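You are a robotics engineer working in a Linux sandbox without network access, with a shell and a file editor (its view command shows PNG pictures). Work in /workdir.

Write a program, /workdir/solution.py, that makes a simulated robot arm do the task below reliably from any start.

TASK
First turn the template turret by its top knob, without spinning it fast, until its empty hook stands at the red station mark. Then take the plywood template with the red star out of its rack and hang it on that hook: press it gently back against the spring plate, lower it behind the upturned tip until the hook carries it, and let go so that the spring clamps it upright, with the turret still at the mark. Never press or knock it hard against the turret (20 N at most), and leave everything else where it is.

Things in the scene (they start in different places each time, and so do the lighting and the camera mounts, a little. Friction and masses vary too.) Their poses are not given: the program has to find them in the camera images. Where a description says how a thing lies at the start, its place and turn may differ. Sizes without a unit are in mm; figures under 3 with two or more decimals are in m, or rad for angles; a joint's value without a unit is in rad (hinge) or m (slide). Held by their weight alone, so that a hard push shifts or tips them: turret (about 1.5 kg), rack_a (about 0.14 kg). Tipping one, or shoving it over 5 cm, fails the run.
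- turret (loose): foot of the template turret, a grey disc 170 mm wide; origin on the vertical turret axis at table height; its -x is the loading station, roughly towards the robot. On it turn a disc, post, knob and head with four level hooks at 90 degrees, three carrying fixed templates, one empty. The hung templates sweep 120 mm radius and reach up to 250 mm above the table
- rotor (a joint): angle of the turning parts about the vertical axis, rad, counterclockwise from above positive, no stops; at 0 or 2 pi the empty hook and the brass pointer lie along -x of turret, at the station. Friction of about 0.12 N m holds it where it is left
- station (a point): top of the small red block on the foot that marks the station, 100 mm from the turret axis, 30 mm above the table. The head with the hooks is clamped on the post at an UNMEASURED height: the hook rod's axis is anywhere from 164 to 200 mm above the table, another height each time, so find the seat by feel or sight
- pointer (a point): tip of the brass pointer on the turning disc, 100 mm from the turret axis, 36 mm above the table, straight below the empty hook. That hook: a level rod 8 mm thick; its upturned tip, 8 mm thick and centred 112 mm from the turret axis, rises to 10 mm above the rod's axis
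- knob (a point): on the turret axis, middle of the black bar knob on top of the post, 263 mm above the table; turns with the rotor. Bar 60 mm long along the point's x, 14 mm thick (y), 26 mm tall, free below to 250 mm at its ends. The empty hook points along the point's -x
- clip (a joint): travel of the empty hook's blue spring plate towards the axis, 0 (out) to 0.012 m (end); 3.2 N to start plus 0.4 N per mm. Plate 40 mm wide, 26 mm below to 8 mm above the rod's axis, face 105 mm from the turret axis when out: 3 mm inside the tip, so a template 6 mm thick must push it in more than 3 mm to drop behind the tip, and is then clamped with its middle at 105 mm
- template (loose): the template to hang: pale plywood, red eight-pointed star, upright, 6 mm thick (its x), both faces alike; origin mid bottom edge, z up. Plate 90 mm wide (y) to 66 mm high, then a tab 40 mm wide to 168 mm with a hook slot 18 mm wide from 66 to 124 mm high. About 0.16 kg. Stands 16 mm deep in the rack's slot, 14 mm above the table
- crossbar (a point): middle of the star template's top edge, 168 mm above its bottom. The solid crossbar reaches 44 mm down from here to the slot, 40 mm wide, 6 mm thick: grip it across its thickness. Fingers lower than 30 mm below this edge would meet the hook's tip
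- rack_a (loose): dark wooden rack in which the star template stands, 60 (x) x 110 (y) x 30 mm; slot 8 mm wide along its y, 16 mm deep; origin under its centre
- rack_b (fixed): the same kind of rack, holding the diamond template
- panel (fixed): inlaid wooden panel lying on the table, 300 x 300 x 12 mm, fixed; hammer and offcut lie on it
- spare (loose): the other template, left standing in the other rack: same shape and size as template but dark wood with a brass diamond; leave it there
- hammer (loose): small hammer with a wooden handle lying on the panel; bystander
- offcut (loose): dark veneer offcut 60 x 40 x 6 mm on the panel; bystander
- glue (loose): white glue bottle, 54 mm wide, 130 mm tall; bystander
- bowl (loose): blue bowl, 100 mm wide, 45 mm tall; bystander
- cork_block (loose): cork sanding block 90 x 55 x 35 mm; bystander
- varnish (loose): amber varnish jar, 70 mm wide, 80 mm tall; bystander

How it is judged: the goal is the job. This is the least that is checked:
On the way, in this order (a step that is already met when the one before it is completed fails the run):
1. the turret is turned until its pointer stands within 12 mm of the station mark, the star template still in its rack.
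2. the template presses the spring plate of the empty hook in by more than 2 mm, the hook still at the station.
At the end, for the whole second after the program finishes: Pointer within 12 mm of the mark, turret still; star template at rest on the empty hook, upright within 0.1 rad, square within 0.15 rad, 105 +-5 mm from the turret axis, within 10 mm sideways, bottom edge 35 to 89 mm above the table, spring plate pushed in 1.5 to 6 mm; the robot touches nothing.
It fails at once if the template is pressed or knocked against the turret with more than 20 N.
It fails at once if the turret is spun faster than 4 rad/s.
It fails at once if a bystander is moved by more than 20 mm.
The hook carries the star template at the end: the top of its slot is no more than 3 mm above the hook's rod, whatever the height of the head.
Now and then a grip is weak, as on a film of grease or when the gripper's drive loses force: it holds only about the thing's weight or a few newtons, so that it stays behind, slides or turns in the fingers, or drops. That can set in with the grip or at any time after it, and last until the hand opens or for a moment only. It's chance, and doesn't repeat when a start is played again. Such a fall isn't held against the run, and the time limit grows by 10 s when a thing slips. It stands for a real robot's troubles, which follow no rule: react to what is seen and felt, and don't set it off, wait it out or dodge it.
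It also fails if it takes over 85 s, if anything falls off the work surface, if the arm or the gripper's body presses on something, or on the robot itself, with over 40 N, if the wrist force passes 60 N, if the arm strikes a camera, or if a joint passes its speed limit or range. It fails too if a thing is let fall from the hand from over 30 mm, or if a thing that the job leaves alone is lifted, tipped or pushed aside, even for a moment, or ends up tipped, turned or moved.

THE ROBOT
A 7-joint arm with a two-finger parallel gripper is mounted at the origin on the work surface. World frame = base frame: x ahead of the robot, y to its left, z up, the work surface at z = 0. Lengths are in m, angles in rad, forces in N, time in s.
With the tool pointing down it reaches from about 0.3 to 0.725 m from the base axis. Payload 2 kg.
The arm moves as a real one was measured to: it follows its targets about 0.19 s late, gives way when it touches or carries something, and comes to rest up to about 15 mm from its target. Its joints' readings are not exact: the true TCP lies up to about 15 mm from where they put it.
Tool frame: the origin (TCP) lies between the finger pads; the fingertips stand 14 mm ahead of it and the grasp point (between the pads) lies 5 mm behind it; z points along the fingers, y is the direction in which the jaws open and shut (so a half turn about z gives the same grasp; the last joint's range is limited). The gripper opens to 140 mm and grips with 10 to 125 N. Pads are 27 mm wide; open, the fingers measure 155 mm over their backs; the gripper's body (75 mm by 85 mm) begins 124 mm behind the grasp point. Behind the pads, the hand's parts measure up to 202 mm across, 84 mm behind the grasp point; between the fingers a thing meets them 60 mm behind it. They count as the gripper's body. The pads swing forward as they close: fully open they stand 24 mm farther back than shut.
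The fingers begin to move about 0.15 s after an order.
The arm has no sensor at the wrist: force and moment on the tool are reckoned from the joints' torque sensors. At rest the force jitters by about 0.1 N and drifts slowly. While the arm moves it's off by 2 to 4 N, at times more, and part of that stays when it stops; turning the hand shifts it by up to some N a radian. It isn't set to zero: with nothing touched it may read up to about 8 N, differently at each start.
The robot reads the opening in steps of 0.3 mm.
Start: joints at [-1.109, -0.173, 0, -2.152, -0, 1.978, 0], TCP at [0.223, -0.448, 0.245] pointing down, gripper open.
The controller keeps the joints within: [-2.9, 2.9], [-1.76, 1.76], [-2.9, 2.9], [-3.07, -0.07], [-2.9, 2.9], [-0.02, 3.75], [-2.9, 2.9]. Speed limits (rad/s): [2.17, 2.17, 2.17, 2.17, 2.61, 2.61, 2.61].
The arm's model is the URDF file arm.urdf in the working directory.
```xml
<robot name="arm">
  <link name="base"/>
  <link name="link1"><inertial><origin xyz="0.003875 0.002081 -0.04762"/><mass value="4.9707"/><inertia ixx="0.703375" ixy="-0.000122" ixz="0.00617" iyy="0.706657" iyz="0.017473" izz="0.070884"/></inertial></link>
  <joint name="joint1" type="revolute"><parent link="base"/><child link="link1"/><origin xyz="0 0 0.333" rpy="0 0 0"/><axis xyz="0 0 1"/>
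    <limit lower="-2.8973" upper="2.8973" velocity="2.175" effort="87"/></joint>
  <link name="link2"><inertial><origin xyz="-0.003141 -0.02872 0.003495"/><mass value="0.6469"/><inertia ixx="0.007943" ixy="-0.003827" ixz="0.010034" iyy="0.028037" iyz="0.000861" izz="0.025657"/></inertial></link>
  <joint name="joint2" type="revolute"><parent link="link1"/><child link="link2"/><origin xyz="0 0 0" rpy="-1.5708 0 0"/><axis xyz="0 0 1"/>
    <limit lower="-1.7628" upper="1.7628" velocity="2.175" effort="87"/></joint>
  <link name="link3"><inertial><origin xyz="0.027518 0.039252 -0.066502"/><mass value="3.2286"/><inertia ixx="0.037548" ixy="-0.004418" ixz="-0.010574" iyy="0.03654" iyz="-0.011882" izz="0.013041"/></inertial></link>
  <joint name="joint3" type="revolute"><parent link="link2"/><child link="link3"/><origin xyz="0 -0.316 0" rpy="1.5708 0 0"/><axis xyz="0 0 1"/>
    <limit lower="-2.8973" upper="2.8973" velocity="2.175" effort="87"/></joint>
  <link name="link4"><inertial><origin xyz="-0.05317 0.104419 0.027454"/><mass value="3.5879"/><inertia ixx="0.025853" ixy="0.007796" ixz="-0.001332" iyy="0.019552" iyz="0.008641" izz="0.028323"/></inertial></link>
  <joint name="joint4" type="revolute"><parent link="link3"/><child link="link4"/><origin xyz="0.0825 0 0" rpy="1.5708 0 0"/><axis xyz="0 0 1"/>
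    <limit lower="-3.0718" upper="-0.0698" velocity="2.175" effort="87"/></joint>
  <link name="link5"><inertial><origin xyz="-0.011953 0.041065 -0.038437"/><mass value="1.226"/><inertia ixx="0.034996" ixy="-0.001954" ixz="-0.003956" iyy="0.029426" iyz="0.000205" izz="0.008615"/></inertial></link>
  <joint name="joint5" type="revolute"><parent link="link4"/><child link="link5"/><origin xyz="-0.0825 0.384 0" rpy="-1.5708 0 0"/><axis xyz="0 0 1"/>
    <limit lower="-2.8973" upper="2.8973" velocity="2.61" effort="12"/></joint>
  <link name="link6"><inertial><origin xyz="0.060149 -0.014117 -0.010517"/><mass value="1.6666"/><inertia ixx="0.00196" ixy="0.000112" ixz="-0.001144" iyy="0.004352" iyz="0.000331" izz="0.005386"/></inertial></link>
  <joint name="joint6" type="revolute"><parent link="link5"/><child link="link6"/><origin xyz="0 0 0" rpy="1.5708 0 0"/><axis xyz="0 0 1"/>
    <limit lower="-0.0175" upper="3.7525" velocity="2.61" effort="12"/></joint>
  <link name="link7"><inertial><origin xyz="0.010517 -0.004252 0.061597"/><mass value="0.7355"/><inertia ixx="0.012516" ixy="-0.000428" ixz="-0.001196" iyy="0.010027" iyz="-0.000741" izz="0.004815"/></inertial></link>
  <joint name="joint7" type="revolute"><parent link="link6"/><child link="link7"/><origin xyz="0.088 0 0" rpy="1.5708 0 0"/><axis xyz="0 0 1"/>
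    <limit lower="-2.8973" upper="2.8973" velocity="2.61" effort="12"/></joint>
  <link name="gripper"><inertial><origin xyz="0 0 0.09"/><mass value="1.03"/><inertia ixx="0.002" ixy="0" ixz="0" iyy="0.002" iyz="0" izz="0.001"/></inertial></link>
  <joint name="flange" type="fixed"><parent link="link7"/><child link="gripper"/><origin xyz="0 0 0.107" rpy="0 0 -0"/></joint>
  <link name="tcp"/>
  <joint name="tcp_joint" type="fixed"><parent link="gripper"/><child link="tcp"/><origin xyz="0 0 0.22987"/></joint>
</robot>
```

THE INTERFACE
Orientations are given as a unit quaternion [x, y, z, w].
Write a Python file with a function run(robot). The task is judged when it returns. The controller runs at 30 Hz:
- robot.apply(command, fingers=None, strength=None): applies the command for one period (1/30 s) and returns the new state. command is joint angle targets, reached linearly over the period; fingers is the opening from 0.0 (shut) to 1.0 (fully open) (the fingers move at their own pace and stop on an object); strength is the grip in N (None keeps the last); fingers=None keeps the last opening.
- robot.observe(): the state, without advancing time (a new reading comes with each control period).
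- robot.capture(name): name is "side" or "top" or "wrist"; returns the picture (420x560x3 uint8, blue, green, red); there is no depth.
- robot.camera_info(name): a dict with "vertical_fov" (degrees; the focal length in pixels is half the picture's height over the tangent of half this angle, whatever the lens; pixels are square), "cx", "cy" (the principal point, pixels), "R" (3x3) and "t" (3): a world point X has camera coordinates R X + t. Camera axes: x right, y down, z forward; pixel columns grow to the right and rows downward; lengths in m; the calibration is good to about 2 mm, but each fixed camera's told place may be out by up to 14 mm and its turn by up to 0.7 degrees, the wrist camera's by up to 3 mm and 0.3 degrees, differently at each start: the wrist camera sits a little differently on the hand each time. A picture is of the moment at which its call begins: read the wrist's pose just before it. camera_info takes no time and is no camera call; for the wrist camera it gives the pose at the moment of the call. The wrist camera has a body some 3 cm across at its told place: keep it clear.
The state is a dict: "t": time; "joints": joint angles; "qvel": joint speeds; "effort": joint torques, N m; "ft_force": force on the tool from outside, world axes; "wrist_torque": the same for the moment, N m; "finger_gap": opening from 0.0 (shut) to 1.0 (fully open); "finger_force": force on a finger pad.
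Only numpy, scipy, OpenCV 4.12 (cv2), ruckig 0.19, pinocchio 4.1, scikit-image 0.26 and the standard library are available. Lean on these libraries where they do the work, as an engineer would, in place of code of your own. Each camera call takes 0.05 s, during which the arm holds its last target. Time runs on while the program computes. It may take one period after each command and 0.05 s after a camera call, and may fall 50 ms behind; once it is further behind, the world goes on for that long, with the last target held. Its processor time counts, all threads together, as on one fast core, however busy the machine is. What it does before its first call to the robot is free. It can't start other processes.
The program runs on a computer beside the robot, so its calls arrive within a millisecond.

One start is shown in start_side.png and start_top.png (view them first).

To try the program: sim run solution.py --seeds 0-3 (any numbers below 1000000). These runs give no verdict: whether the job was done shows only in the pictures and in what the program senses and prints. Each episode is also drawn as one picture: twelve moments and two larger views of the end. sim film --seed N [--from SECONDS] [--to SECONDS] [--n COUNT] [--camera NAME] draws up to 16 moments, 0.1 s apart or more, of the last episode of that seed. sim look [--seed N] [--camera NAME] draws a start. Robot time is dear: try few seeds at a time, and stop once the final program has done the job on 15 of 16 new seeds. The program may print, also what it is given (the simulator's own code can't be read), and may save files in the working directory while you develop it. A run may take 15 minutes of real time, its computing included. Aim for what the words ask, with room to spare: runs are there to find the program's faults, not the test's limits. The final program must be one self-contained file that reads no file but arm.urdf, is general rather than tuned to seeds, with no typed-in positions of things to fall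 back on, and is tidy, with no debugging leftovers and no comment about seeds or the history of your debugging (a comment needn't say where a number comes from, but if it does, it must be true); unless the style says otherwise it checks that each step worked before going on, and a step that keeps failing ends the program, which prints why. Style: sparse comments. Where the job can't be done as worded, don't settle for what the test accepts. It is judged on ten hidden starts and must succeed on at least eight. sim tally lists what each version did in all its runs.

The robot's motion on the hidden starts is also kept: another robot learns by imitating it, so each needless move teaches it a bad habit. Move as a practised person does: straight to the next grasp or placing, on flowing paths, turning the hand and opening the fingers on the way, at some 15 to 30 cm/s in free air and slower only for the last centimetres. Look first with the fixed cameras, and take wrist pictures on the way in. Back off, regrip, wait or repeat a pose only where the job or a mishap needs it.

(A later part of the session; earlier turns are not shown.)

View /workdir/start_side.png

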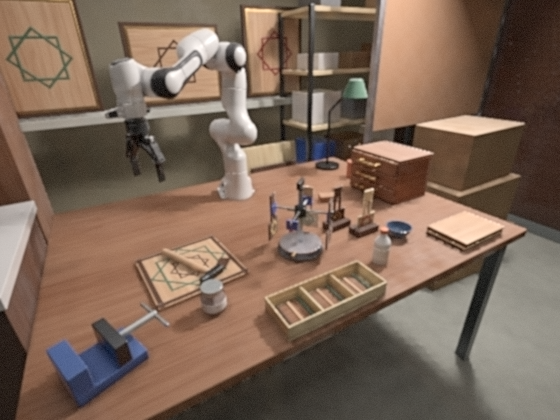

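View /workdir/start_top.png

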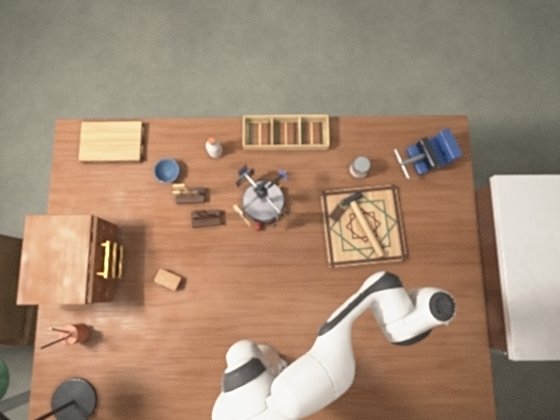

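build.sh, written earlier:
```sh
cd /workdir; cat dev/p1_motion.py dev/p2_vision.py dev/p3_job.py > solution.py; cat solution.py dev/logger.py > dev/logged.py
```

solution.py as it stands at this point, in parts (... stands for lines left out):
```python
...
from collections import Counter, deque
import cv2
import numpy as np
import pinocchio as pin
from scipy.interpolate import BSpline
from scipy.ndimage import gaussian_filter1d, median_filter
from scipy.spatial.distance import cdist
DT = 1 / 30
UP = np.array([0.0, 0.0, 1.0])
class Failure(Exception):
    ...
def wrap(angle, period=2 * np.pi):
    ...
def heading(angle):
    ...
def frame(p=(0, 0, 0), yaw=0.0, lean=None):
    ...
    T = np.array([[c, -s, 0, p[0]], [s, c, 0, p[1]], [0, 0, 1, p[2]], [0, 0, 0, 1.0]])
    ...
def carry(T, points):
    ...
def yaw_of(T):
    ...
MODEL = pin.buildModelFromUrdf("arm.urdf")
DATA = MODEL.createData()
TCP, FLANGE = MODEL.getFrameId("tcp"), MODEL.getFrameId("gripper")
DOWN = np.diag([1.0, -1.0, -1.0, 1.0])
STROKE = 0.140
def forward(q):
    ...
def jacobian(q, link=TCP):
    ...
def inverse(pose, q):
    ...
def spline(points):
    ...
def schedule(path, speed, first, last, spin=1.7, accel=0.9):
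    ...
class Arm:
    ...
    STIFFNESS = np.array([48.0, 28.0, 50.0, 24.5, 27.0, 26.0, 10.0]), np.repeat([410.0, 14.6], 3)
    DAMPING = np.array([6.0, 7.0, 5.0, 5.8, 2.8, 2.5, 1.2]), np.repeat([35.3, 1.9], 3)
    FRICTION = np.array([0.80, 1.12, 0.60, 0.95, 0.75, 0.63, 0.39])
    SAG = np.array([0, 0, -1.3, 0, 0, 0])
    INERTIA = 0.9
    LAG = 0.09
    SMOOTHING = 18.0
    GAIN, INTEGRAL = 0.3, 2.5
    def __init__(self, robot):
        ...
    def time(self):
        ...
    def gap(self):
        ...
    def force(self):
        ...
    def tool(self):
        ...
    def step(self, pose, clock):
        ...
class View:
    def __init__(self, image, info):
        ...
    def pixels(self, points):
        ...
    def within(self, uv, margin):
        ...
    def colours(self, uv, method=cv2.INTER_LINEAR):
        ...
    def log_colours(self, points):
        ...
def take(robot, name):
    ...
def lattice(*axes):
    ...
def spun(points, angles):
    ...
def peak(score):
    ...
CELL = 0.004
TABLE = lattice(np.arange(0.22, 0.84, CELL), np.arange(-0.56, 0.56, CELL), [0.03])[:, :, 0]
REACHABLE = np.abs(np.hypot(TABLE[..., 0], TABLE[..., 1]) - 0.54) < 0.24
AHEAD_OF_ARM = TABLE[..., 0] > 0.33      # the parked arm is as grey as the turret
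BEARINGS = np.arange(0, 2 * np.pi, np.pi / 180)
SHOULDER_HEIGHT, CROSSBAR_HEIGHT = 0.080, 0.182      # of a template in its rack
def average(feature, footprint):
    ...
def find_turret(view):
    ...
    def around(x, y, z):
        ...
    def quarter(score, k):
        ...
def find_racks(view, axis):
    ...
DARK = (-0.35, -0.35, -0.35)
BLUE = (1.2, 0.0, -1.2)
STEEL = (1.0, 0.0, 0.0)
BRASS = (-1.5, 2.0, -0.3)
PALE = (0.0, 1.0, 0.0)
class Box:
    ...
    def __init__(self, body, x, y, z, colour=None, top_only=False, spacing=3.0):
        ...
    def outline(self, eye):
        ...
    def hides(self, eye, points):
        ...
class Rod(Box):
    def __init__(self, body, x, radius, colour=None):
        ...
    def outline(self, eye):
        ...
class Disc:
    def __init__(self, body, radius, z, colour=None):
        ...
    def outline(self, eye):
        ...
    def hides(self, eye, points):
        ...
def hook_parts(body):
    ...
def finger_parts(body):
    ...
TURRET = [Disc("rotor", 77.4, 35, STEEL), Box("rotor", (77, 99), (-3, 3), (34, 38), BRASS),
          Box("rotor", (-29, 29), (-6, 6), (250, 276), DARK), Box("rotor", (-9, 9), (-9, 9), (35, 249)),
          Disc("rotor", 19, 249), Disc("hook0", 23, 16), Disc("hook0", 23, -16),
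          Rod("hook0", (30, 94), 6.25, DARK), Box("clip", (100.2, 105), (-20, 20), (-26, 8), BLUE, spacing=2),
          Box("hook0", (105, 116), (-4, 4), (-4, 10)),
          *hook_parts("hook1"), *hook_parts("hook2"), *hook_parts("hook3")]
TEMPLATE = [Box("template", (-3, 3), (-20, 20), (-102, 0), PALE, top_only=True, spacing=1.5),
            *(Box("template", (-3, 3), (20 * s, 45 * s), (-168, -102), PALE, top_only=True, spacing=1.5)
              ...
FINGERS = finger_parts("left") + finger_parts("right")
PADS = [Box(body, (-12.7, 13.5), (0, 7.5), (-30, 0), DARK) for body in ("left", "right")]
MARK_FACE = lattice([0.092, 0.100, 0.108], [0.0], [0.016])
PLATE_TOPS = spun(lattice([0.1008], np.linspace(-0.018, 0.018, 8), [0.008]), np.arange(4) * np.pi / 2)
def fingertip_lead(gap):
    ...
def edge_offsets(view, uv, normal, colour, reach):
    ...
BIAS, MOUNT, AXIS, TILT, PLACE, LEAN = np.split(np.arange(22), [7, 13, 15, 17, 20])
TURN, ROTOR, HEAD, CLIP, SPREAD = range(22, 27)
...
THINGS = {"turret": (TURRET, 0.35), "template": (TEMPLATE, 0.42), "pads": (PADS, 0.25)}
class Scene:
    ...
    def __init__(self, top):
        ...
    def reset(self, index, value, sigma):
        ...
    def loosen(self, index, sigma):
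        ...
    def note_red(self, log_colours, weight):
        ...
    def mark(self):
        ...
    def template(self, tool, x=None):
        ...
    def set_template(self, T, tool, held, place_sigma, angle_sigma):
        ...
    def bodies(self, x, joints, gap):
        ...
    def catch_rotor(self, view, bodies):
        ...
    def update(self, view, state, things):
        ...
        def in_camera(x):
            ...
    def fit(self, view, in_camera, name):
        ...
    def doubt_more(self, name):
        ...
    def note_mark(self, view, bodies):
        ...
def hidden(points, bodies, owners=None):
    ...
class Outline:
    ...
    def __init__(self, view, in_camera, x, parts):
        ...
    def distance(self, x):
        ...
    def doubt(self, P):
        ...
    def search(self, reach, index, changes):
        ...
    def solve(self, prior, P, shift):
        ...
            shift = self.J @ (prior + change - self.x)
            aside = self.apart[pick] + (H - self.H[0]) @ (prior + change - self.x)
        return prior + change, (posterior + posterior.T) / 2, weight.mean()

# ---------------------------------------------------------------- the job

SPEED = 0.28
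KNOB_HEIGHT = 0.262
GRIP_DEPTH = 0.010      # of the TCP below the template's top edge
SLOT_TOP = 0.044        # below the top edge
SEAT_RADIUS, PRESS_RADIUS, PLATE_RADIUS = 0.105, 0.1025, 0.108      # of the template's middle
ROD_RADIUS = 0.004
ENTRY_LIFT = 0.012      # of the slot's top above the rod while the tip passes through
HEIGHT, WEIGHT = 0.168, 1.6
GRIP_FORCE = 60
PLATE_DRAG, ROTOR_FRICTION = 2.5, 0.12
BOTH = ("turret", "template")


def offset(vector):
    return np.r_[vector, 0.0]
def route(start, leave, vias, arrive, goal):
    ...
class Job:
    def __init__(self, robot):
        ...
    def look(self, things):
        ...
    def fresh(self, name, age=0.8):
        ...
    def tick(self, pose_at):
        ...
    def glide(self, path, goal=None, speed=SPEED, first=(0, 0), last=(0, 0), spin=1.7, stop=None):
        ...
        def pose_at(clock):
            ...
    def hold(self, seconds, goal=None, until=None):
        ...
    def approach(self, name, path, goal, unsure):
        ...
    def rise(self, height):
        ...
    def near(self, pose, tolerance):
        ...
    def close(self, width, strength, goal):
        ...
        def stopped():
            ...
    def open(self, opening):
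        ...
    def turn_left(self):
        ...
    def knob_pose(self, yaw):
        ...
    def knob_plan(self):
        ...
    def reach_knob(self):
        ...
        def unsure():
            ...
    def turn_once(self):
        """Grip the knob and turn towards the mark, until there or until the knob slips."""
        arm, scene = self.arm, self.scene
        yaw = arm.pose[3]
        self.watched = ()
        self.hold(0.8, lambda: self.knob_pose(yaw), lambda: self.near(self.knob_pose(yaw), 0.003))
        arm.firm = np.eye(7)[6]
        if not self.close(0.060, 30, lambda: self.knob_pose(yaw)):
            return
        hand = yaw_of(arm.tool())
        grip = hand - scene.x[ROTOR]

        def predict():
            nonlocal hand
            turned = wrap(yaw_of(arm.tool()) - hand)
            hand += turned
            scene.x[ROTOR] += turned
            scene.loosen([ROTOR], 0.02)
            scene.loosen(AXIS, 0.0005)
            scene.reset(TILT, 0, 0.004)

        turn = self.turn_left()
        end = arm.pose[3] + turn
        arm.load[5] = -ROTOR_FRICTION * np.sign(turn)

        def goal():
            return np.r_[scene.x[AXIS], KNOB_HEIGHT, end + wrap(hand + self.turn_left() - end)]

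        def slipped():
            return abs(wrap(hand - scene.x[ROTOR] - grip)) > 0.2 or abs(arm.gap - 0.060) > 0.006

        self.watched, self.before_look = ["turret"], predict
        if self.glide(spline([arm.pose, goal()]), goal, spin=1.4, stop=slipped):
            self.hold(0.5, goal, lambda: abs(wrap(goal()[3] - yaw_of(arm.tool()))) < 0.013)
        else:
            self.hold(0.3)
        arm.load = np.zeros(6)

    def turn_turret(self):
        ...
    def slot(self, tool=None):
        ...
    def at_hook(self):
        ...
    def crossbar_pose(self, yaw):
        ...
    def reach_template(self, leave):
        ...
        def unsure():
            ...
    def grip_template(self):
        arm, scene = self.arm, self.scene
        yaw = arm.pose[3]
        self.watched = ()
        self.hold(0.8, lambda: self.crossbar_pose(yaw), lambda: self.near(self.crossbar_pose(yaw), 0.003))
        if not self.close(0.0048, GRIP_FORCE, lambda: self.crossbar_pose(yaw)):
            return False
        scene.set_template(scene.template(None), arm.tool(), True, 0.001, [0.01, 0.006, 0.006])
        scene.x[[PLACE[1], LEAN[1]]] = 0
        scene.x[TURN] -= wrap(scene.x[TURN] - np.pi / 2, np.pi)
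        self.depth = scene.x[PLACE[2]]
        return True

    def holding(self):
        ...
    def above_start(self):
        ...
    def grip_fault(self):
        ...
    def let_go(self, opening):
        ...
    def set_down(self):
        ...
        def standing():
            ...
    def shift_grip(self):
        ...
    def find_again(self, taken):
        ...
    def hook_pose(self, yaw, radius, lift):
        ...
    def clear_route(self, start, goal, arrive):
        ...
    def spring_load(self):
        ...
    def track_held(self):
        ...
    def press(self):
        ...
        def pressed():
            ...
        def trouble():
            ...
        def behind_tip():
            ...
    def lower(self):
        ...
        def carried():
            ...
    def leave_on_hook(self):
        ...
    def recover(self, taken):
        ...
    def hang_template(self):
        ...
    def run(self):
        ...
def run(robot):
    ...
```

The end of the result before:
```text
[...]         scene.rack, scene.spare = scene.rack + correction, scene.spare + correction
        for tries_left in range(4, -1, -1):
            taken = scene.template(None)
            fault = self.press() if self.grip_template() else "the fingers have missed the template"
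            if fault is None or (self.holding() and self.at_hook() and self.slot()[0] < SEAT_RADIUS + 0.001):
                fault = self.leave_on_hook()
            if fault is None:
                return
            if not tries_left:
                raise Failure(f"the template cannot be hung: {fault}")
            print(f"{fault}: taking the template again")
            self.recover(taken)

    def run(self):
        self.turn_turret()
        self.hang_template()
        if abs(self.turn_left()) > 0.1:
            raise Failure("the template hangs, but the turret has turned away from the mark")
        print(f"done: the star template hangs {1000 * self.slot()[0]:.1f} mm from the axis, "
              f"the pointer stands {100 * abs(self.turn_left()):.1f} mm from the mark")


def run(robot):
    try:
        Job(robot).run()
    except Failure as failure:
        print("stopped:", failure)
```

```bash
cd /workdir && sed -i 's/turn_left/turn_to_go/g; s/self.close(0.0048, GRIP_FORCE/self.close(GRIPPED_GAP, GRIP_FORCE/; s/self.close(0.060, 30,/self.close(KNOB_LENGTH, 30,/; s/abs(arm.gap - 0.060) > 0.006/abs(arm.gap - KNOB_LENGTH) > 0.006/; s/^KNOB_HEIGHT = 0.262/KNOB_HEIGHT, KNOB_LENGTH = 0.262, 0.060/; s/^GRIP_FORCE = 60/GRIP_FORCE = 60\nGRIPPED_GAP = 0.0048    # reads less than the thickness, as the fingers give under load/' dev/p3_job.py && sh dev/build.sh && awk 'length>120{print NR}' solution.py; grep -n -i "debug\|seed" solution.py; sim run solution.py --seeds 300-303
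```

```text
seed 300: ran (17.38 s, 0.53 s of it while the program computed)
  peaks (forces smoothed over 0.04 s; joint_speed as a share of its limit): {'wrist_N': 8.16, 'joint_speed': 0.61}
  printed:
    done: the star template hangs 105.5 mm from the axis, the pointer stands 0.6 mm from the mark
seed 301: ran (16.59 s, 0.41 s of it while the program computed)
  peaks (forces smoothed over 0.04 s; joint_speed as a share of its limit): {'wrist_N': 8.66, 'joint_speed': 0.62}
  printed:
    done: the star template hangs 105.0 mm from the axis, the pointer stands 2.0 mm from the mark
seed 302: ran (15.27 s, 0.32 s of it while the program computed)
  peaks (forces smoothed over 0.04 s; joint_speed as a share of its limit): {'wrist_N': 7.84, 'joint_speed': 0.61}
  printed:
    done: the star template hangs 105.5 mm from the axis, the pointer stands 0.8 mm from the mark
seed 303: ran (16.63 s, 0.28 s of it while the program computed)
  peaks (forces smoothed over 0.04 s; joint_speed as a share of its limit): {'wrist_N': 8.21, 'joint_speed': 0.61}
  printed:
    done: the star template hangs 105.4 mm from the axis, the pointer stands 4.1 mm from the mark
seed 300 drawn, picture: /workdir/pics/film_28_300.png
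seed 301 drawn, picture: /workdir/pics/film_28_301.png
seed 302 drawn, picture: /workdir/pics/film_28_302.png
seed 303 drawn, picture: /workdir/pics/film_28_303.png
4 run
```

```bash
cd /workdir && sim run solution.py --seeds 304-307; cat > dev/ends.py <<'E'
import sys,glob,cv2,numpy as np,os
ims=[]
for s in range(int(sys.argv[1]),int(sys.argv[2])+1):
    im=cv2.imread(max(glob.glob(f'pics/film_*_{s}.png'),key=os.path.getmtime)); ims.append(cv2.putText(np.hstack([im[745:995,150:450],im[775:1025,700:1050]]),str(s),(3,16),0,.6,(0,255,255),2))
cv2.imwrite('dev/a.png',np.vstack([np.hstack(ims[i:i+2]) for i in range(0,len(ims),2)]))
E
python dev/ends.py 300 307
```

View /workdir/dev/a.png

```text
seed 304: ran (16.84 s, 0.51 s of it while the program computed)
  peaks (forces smoothed over 0.04 s; joint_speed as a share of its limit): {'wrist_N': 7.94, 'joint_speed': 0.61}
  printed:
    done: the star template hangs 105.1 mm from the axis, the pointer stands 1.4 mm from the mark
seed 305: ran (15.81 s, 0.31 s of it while the program computed)
  peaks (forces smoothed over 0.04 s; joint_speed as a share of its limit): {'wrist_N': 8.28, 'joint_speed': 0.6}
  printed:
    done: the star template hangs 105.3 mm from the axis, the pointer stands 2.6 mm from the mark
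seed 306: ran (16.11 s, 0.49 s of it while the program computed)
  peaks (forces smoothed over 0.04 s; joint_speed as a share of its limit): {'wrist_N': 8.0, 'joint_speed': 0.6}
  printed:
    done: the star template hangs 104.7 mm from the axis, the pointer stands 0.5 mm from the mark
seed 307: ran (19.43 s, 0.42 s of it while the program computed)
  peaks (forces smoothed over 0.04 s; joint_speed as a share of its limit): {'wrist_N': 8.75, 'joint_speed': 0.61}
  printed:
    the grip has gone weak: taking the template again
    done: the star template hangs 105.6 mm from the axis, the pointer stands 1.8 mm from the mark
seed 304 drawn, picture: /workdir/pics/film_32_304.png
seed 305 drawn, picture: /workdir/pics/film_32_305.png
seed 306 drawn, picture: /workdir/pics/film_32_306.png
seed 307 drawn, picture: /workdir/pics/film_32_307.png
4 run
```

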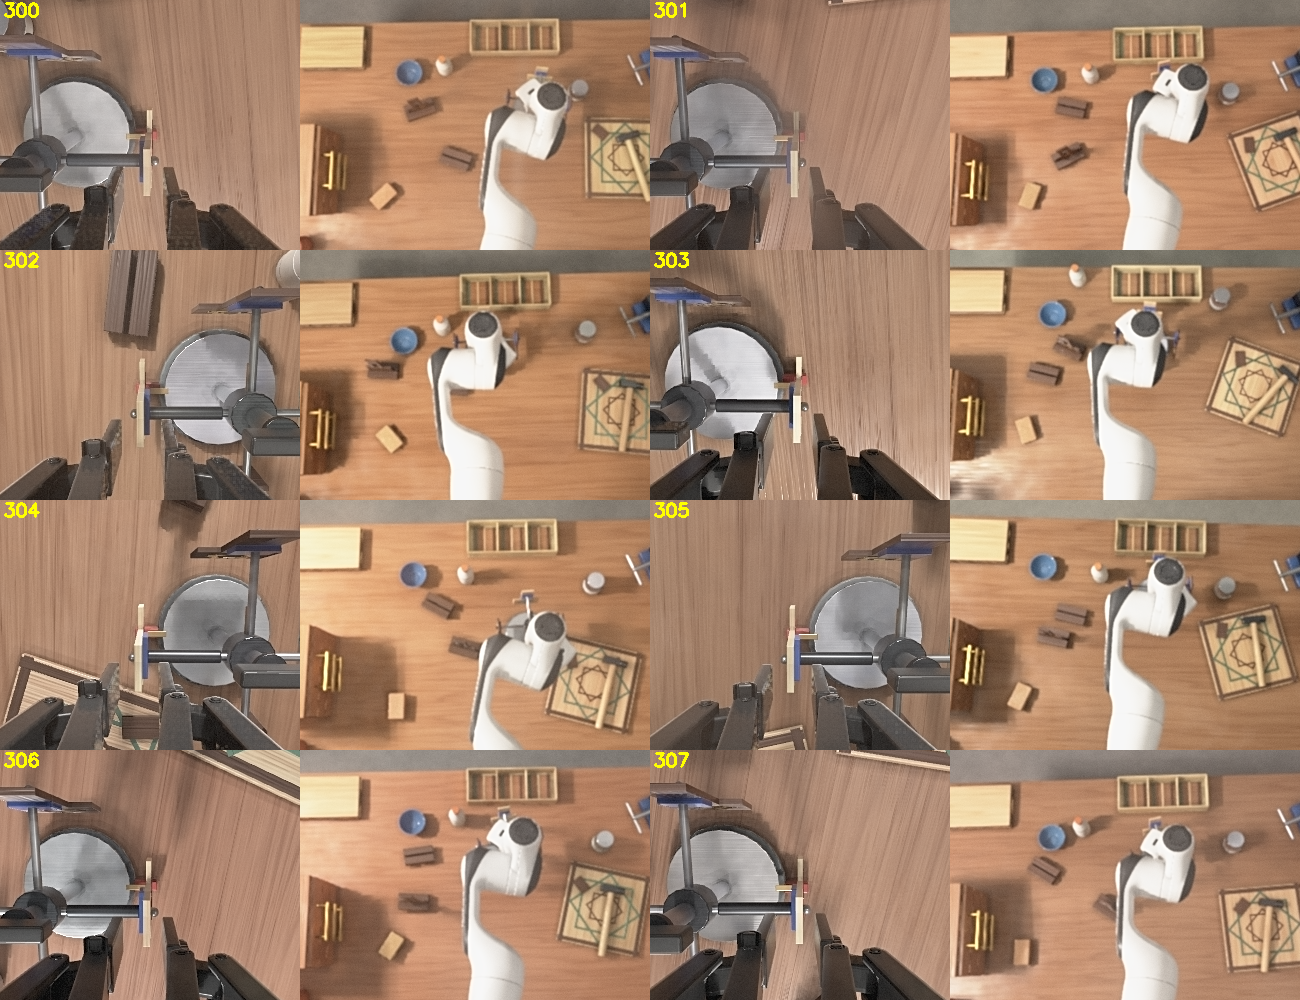

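```bash
cd /workdir && sim run solution.py --seeds 308-311 | grep -v drawn; sim run solution.py --seeds 312-315 | grep -v drawn; python dev/ends.py 308 315; sim tally
```

View /workdir/dev/a.png

```text
seed 308: ran (15.61 s, 0.49 s of it while the program computed)
  peaks (forces smoothed over 0.04 s; joint_speed as a share of its limit): {'wrist_N': 8.31, 'joint_speed': 0.61}
  printed:
    done: the star template hangs 105.0 mm from the axis, the pointer stands 1.5 mm from the mark
seed 309: ran (17.43 s, 0.28 s of it while the program computed)
  peaks (forces smoothed over 0.04 s; joint_speed as a share of its limit): {'wrist_N': 6.94, 'joint_speed': 0.61}
  printed:
    done: the star template hangs 105.3 mm from the axis, the pointer stands 1.3 mm from the mark
seed 310: ran (16.96 s, 0.53 s of it while the program computed)
  peaks (forces smoothed over 0.04 s; joint_speed as a share of its limit): {'wrist_N': 8.82, 'joint_speed': 0.61}
  printed:
    done: the star template hangs 105.8 mm from the axis, the pointer stands 3.3 mm from the mark
seed 311: ran (15.91 s, 0.29 s of it while the program computed)
  peaks (forces smoothed over 0.04 s; joint_speed as a share of its limit): {'wrist_N': 8.64, 'joint_speed': 0.6}
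  printed:
    done: the star template hangs 105.3 mm from the axis, the pointer stands 1.7 mm from the mark
4 run
seed 312: ran (17.48 s, 0.5 s of it while the program computed)
  peaks (forces smoothed over 0.04 s; joint_speed as a share of its limit): {'wrist_N': 8.03, 'joint_speed': 0.61}
  printed:
    done: the star template hangs 105.5 mm from the axis, the pointer stands 2.5 mm from the mark
seed 313: ran (15.54 s, 0.39 s of it while the program computed)
  peaks (forces smoothed over 0.04 s; joint_speed as a share of its limit): {'wrist_N': 7.93, 'joint_speed': 0.61}
  printed:
    done: the star template hangs 105.4 mm from the axis, the pointer stands 0.5 mm from the mark
seed 314: ran (15.12 s, 0.62 s of it while the program computed)
  peaks (forces smoothed over 0.04 s; joint_speed as a share of its limit): {'wrist_N': 7.73, 'joint_speed': 0.6}
  printed:
    done: the star template hangs 105.3 mm from the axis, the pointer stands 2.8 mm from the mark
seed 315: ran (16.27 s, 0.58 s of it while the program computed)
  peaks (forces smoothed over 0.04 s; joint_speed as a share of its limit): {'wrist_N': 8.34, 'joint_speed': 0.6}
  printed:
    done: the star template hangs 105.2 mm from the axis, the pointer stands 2.9 mm from the mark
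4 run
versions 1-1: 2 runs
version 2, dev/probe1.py: 2 runs, on seeds 0-1; peak wrist force 2 N, highest fall 0 mm, largest shift of a thing to be left alone 0 mm
version 3, dev/logged.py: 1 runs, on seeds 0; peak wrist force 8 N, highest fall 0 mm, largest shift of a thing to be left alone 0 mm
version 4, dev/logged.py: 4 runs, on seeds 1-4; peak wrist force 11 N, highest fall 0 mm, largest shift of a thing to be left alone 0 mm
version 5, dev/logged.py: 8 runs, on seeds 3,5-7,9-10,12,15; peak wrist force 11 N, highest fall 0 mm, largest shift of a thing to be left alone 0 mm
version 6, dev/faultA.py: 1 runs, on seeds 117; peak wrist force 9 N, highest fall 0 mm, largest shift of a thing to be left alone 0 mm
version 7, dev/faultB.py: 1 runs, on seeds 197; peak wrist force 8 N, highest fall 0 mm, largest shift of a thing to be left alone 0 mm
version 8, dev/faultC.py: 1 runs, on seeds 249; peak wrist force 7 N, highest fall 0 mm, largest shift of a thing to be left alone 0 mm
version 9, dev/faultD.py: 1 runs, on seeds 109; peak wrist force 8 N, highest fall 0 mm, largest shift of a thing to be left alone 0 mm
version 10, dev/faultE.py: 1 runs, on seeds 185; peak wrist force 8 N, highest fall 0 mm, largest shift of a thing to be left alone 0 mm
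version 11, dev/faultD.py: 1 runs, on seeds 105; peak wrist force 8 N, highest fall 0 mm, largest shift of a thing to be left alone 0 mm
version 12, dev/faultG.py: 1 runs, on seeds 188; peak wrist force 9 N, highest fall 0 mm, largest shift of a thing to be left alone 0 mm
version 13, solution.py as it stands: 16 runs, on seeds 300-315; peak wrist force 9 N, highest fall 0 mm, largest shift of a thing to be left alone 0 mm
```

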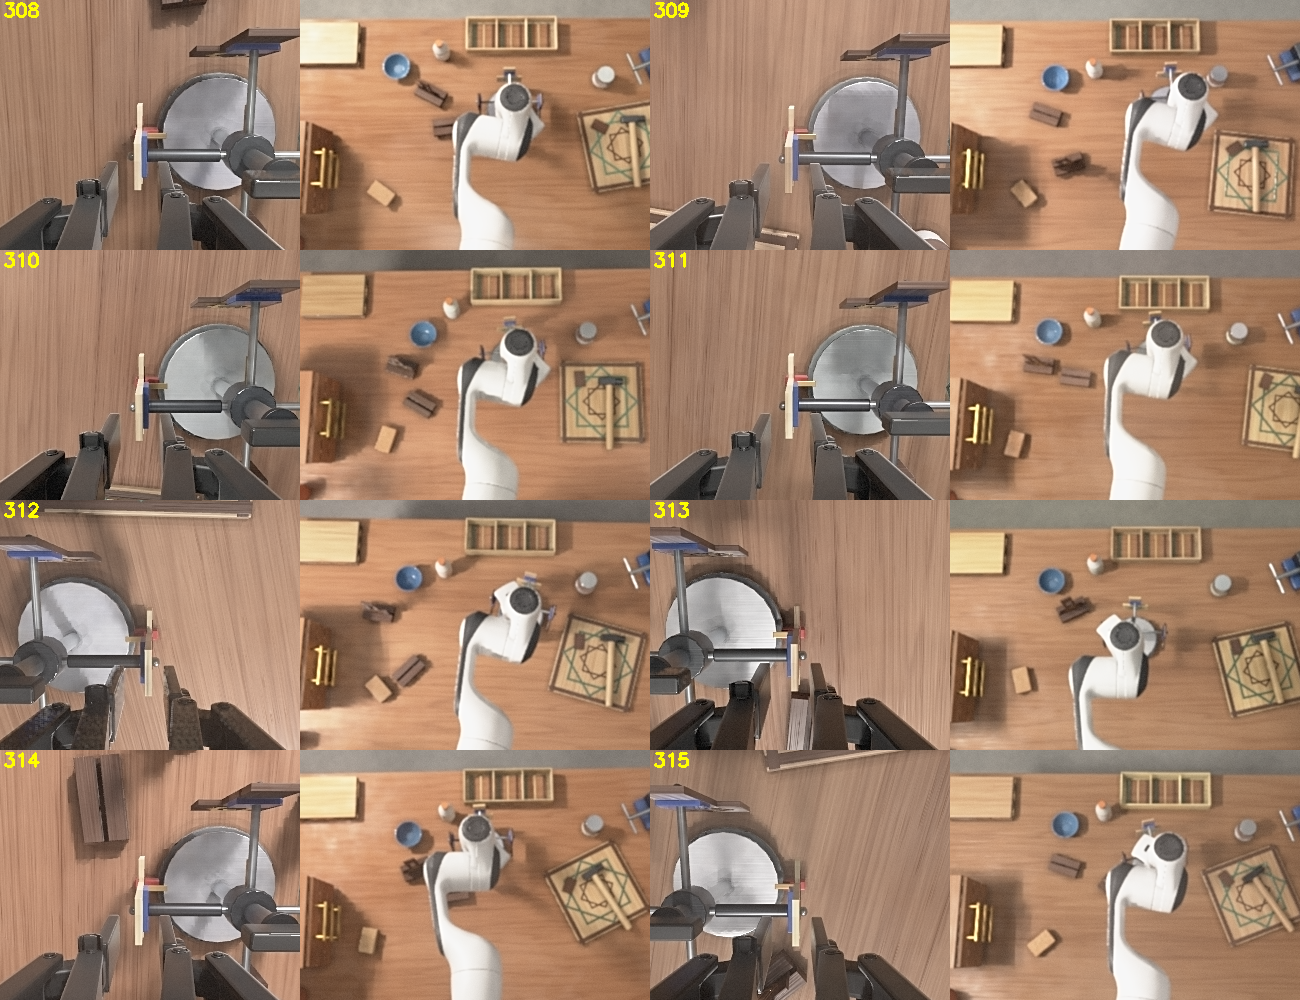

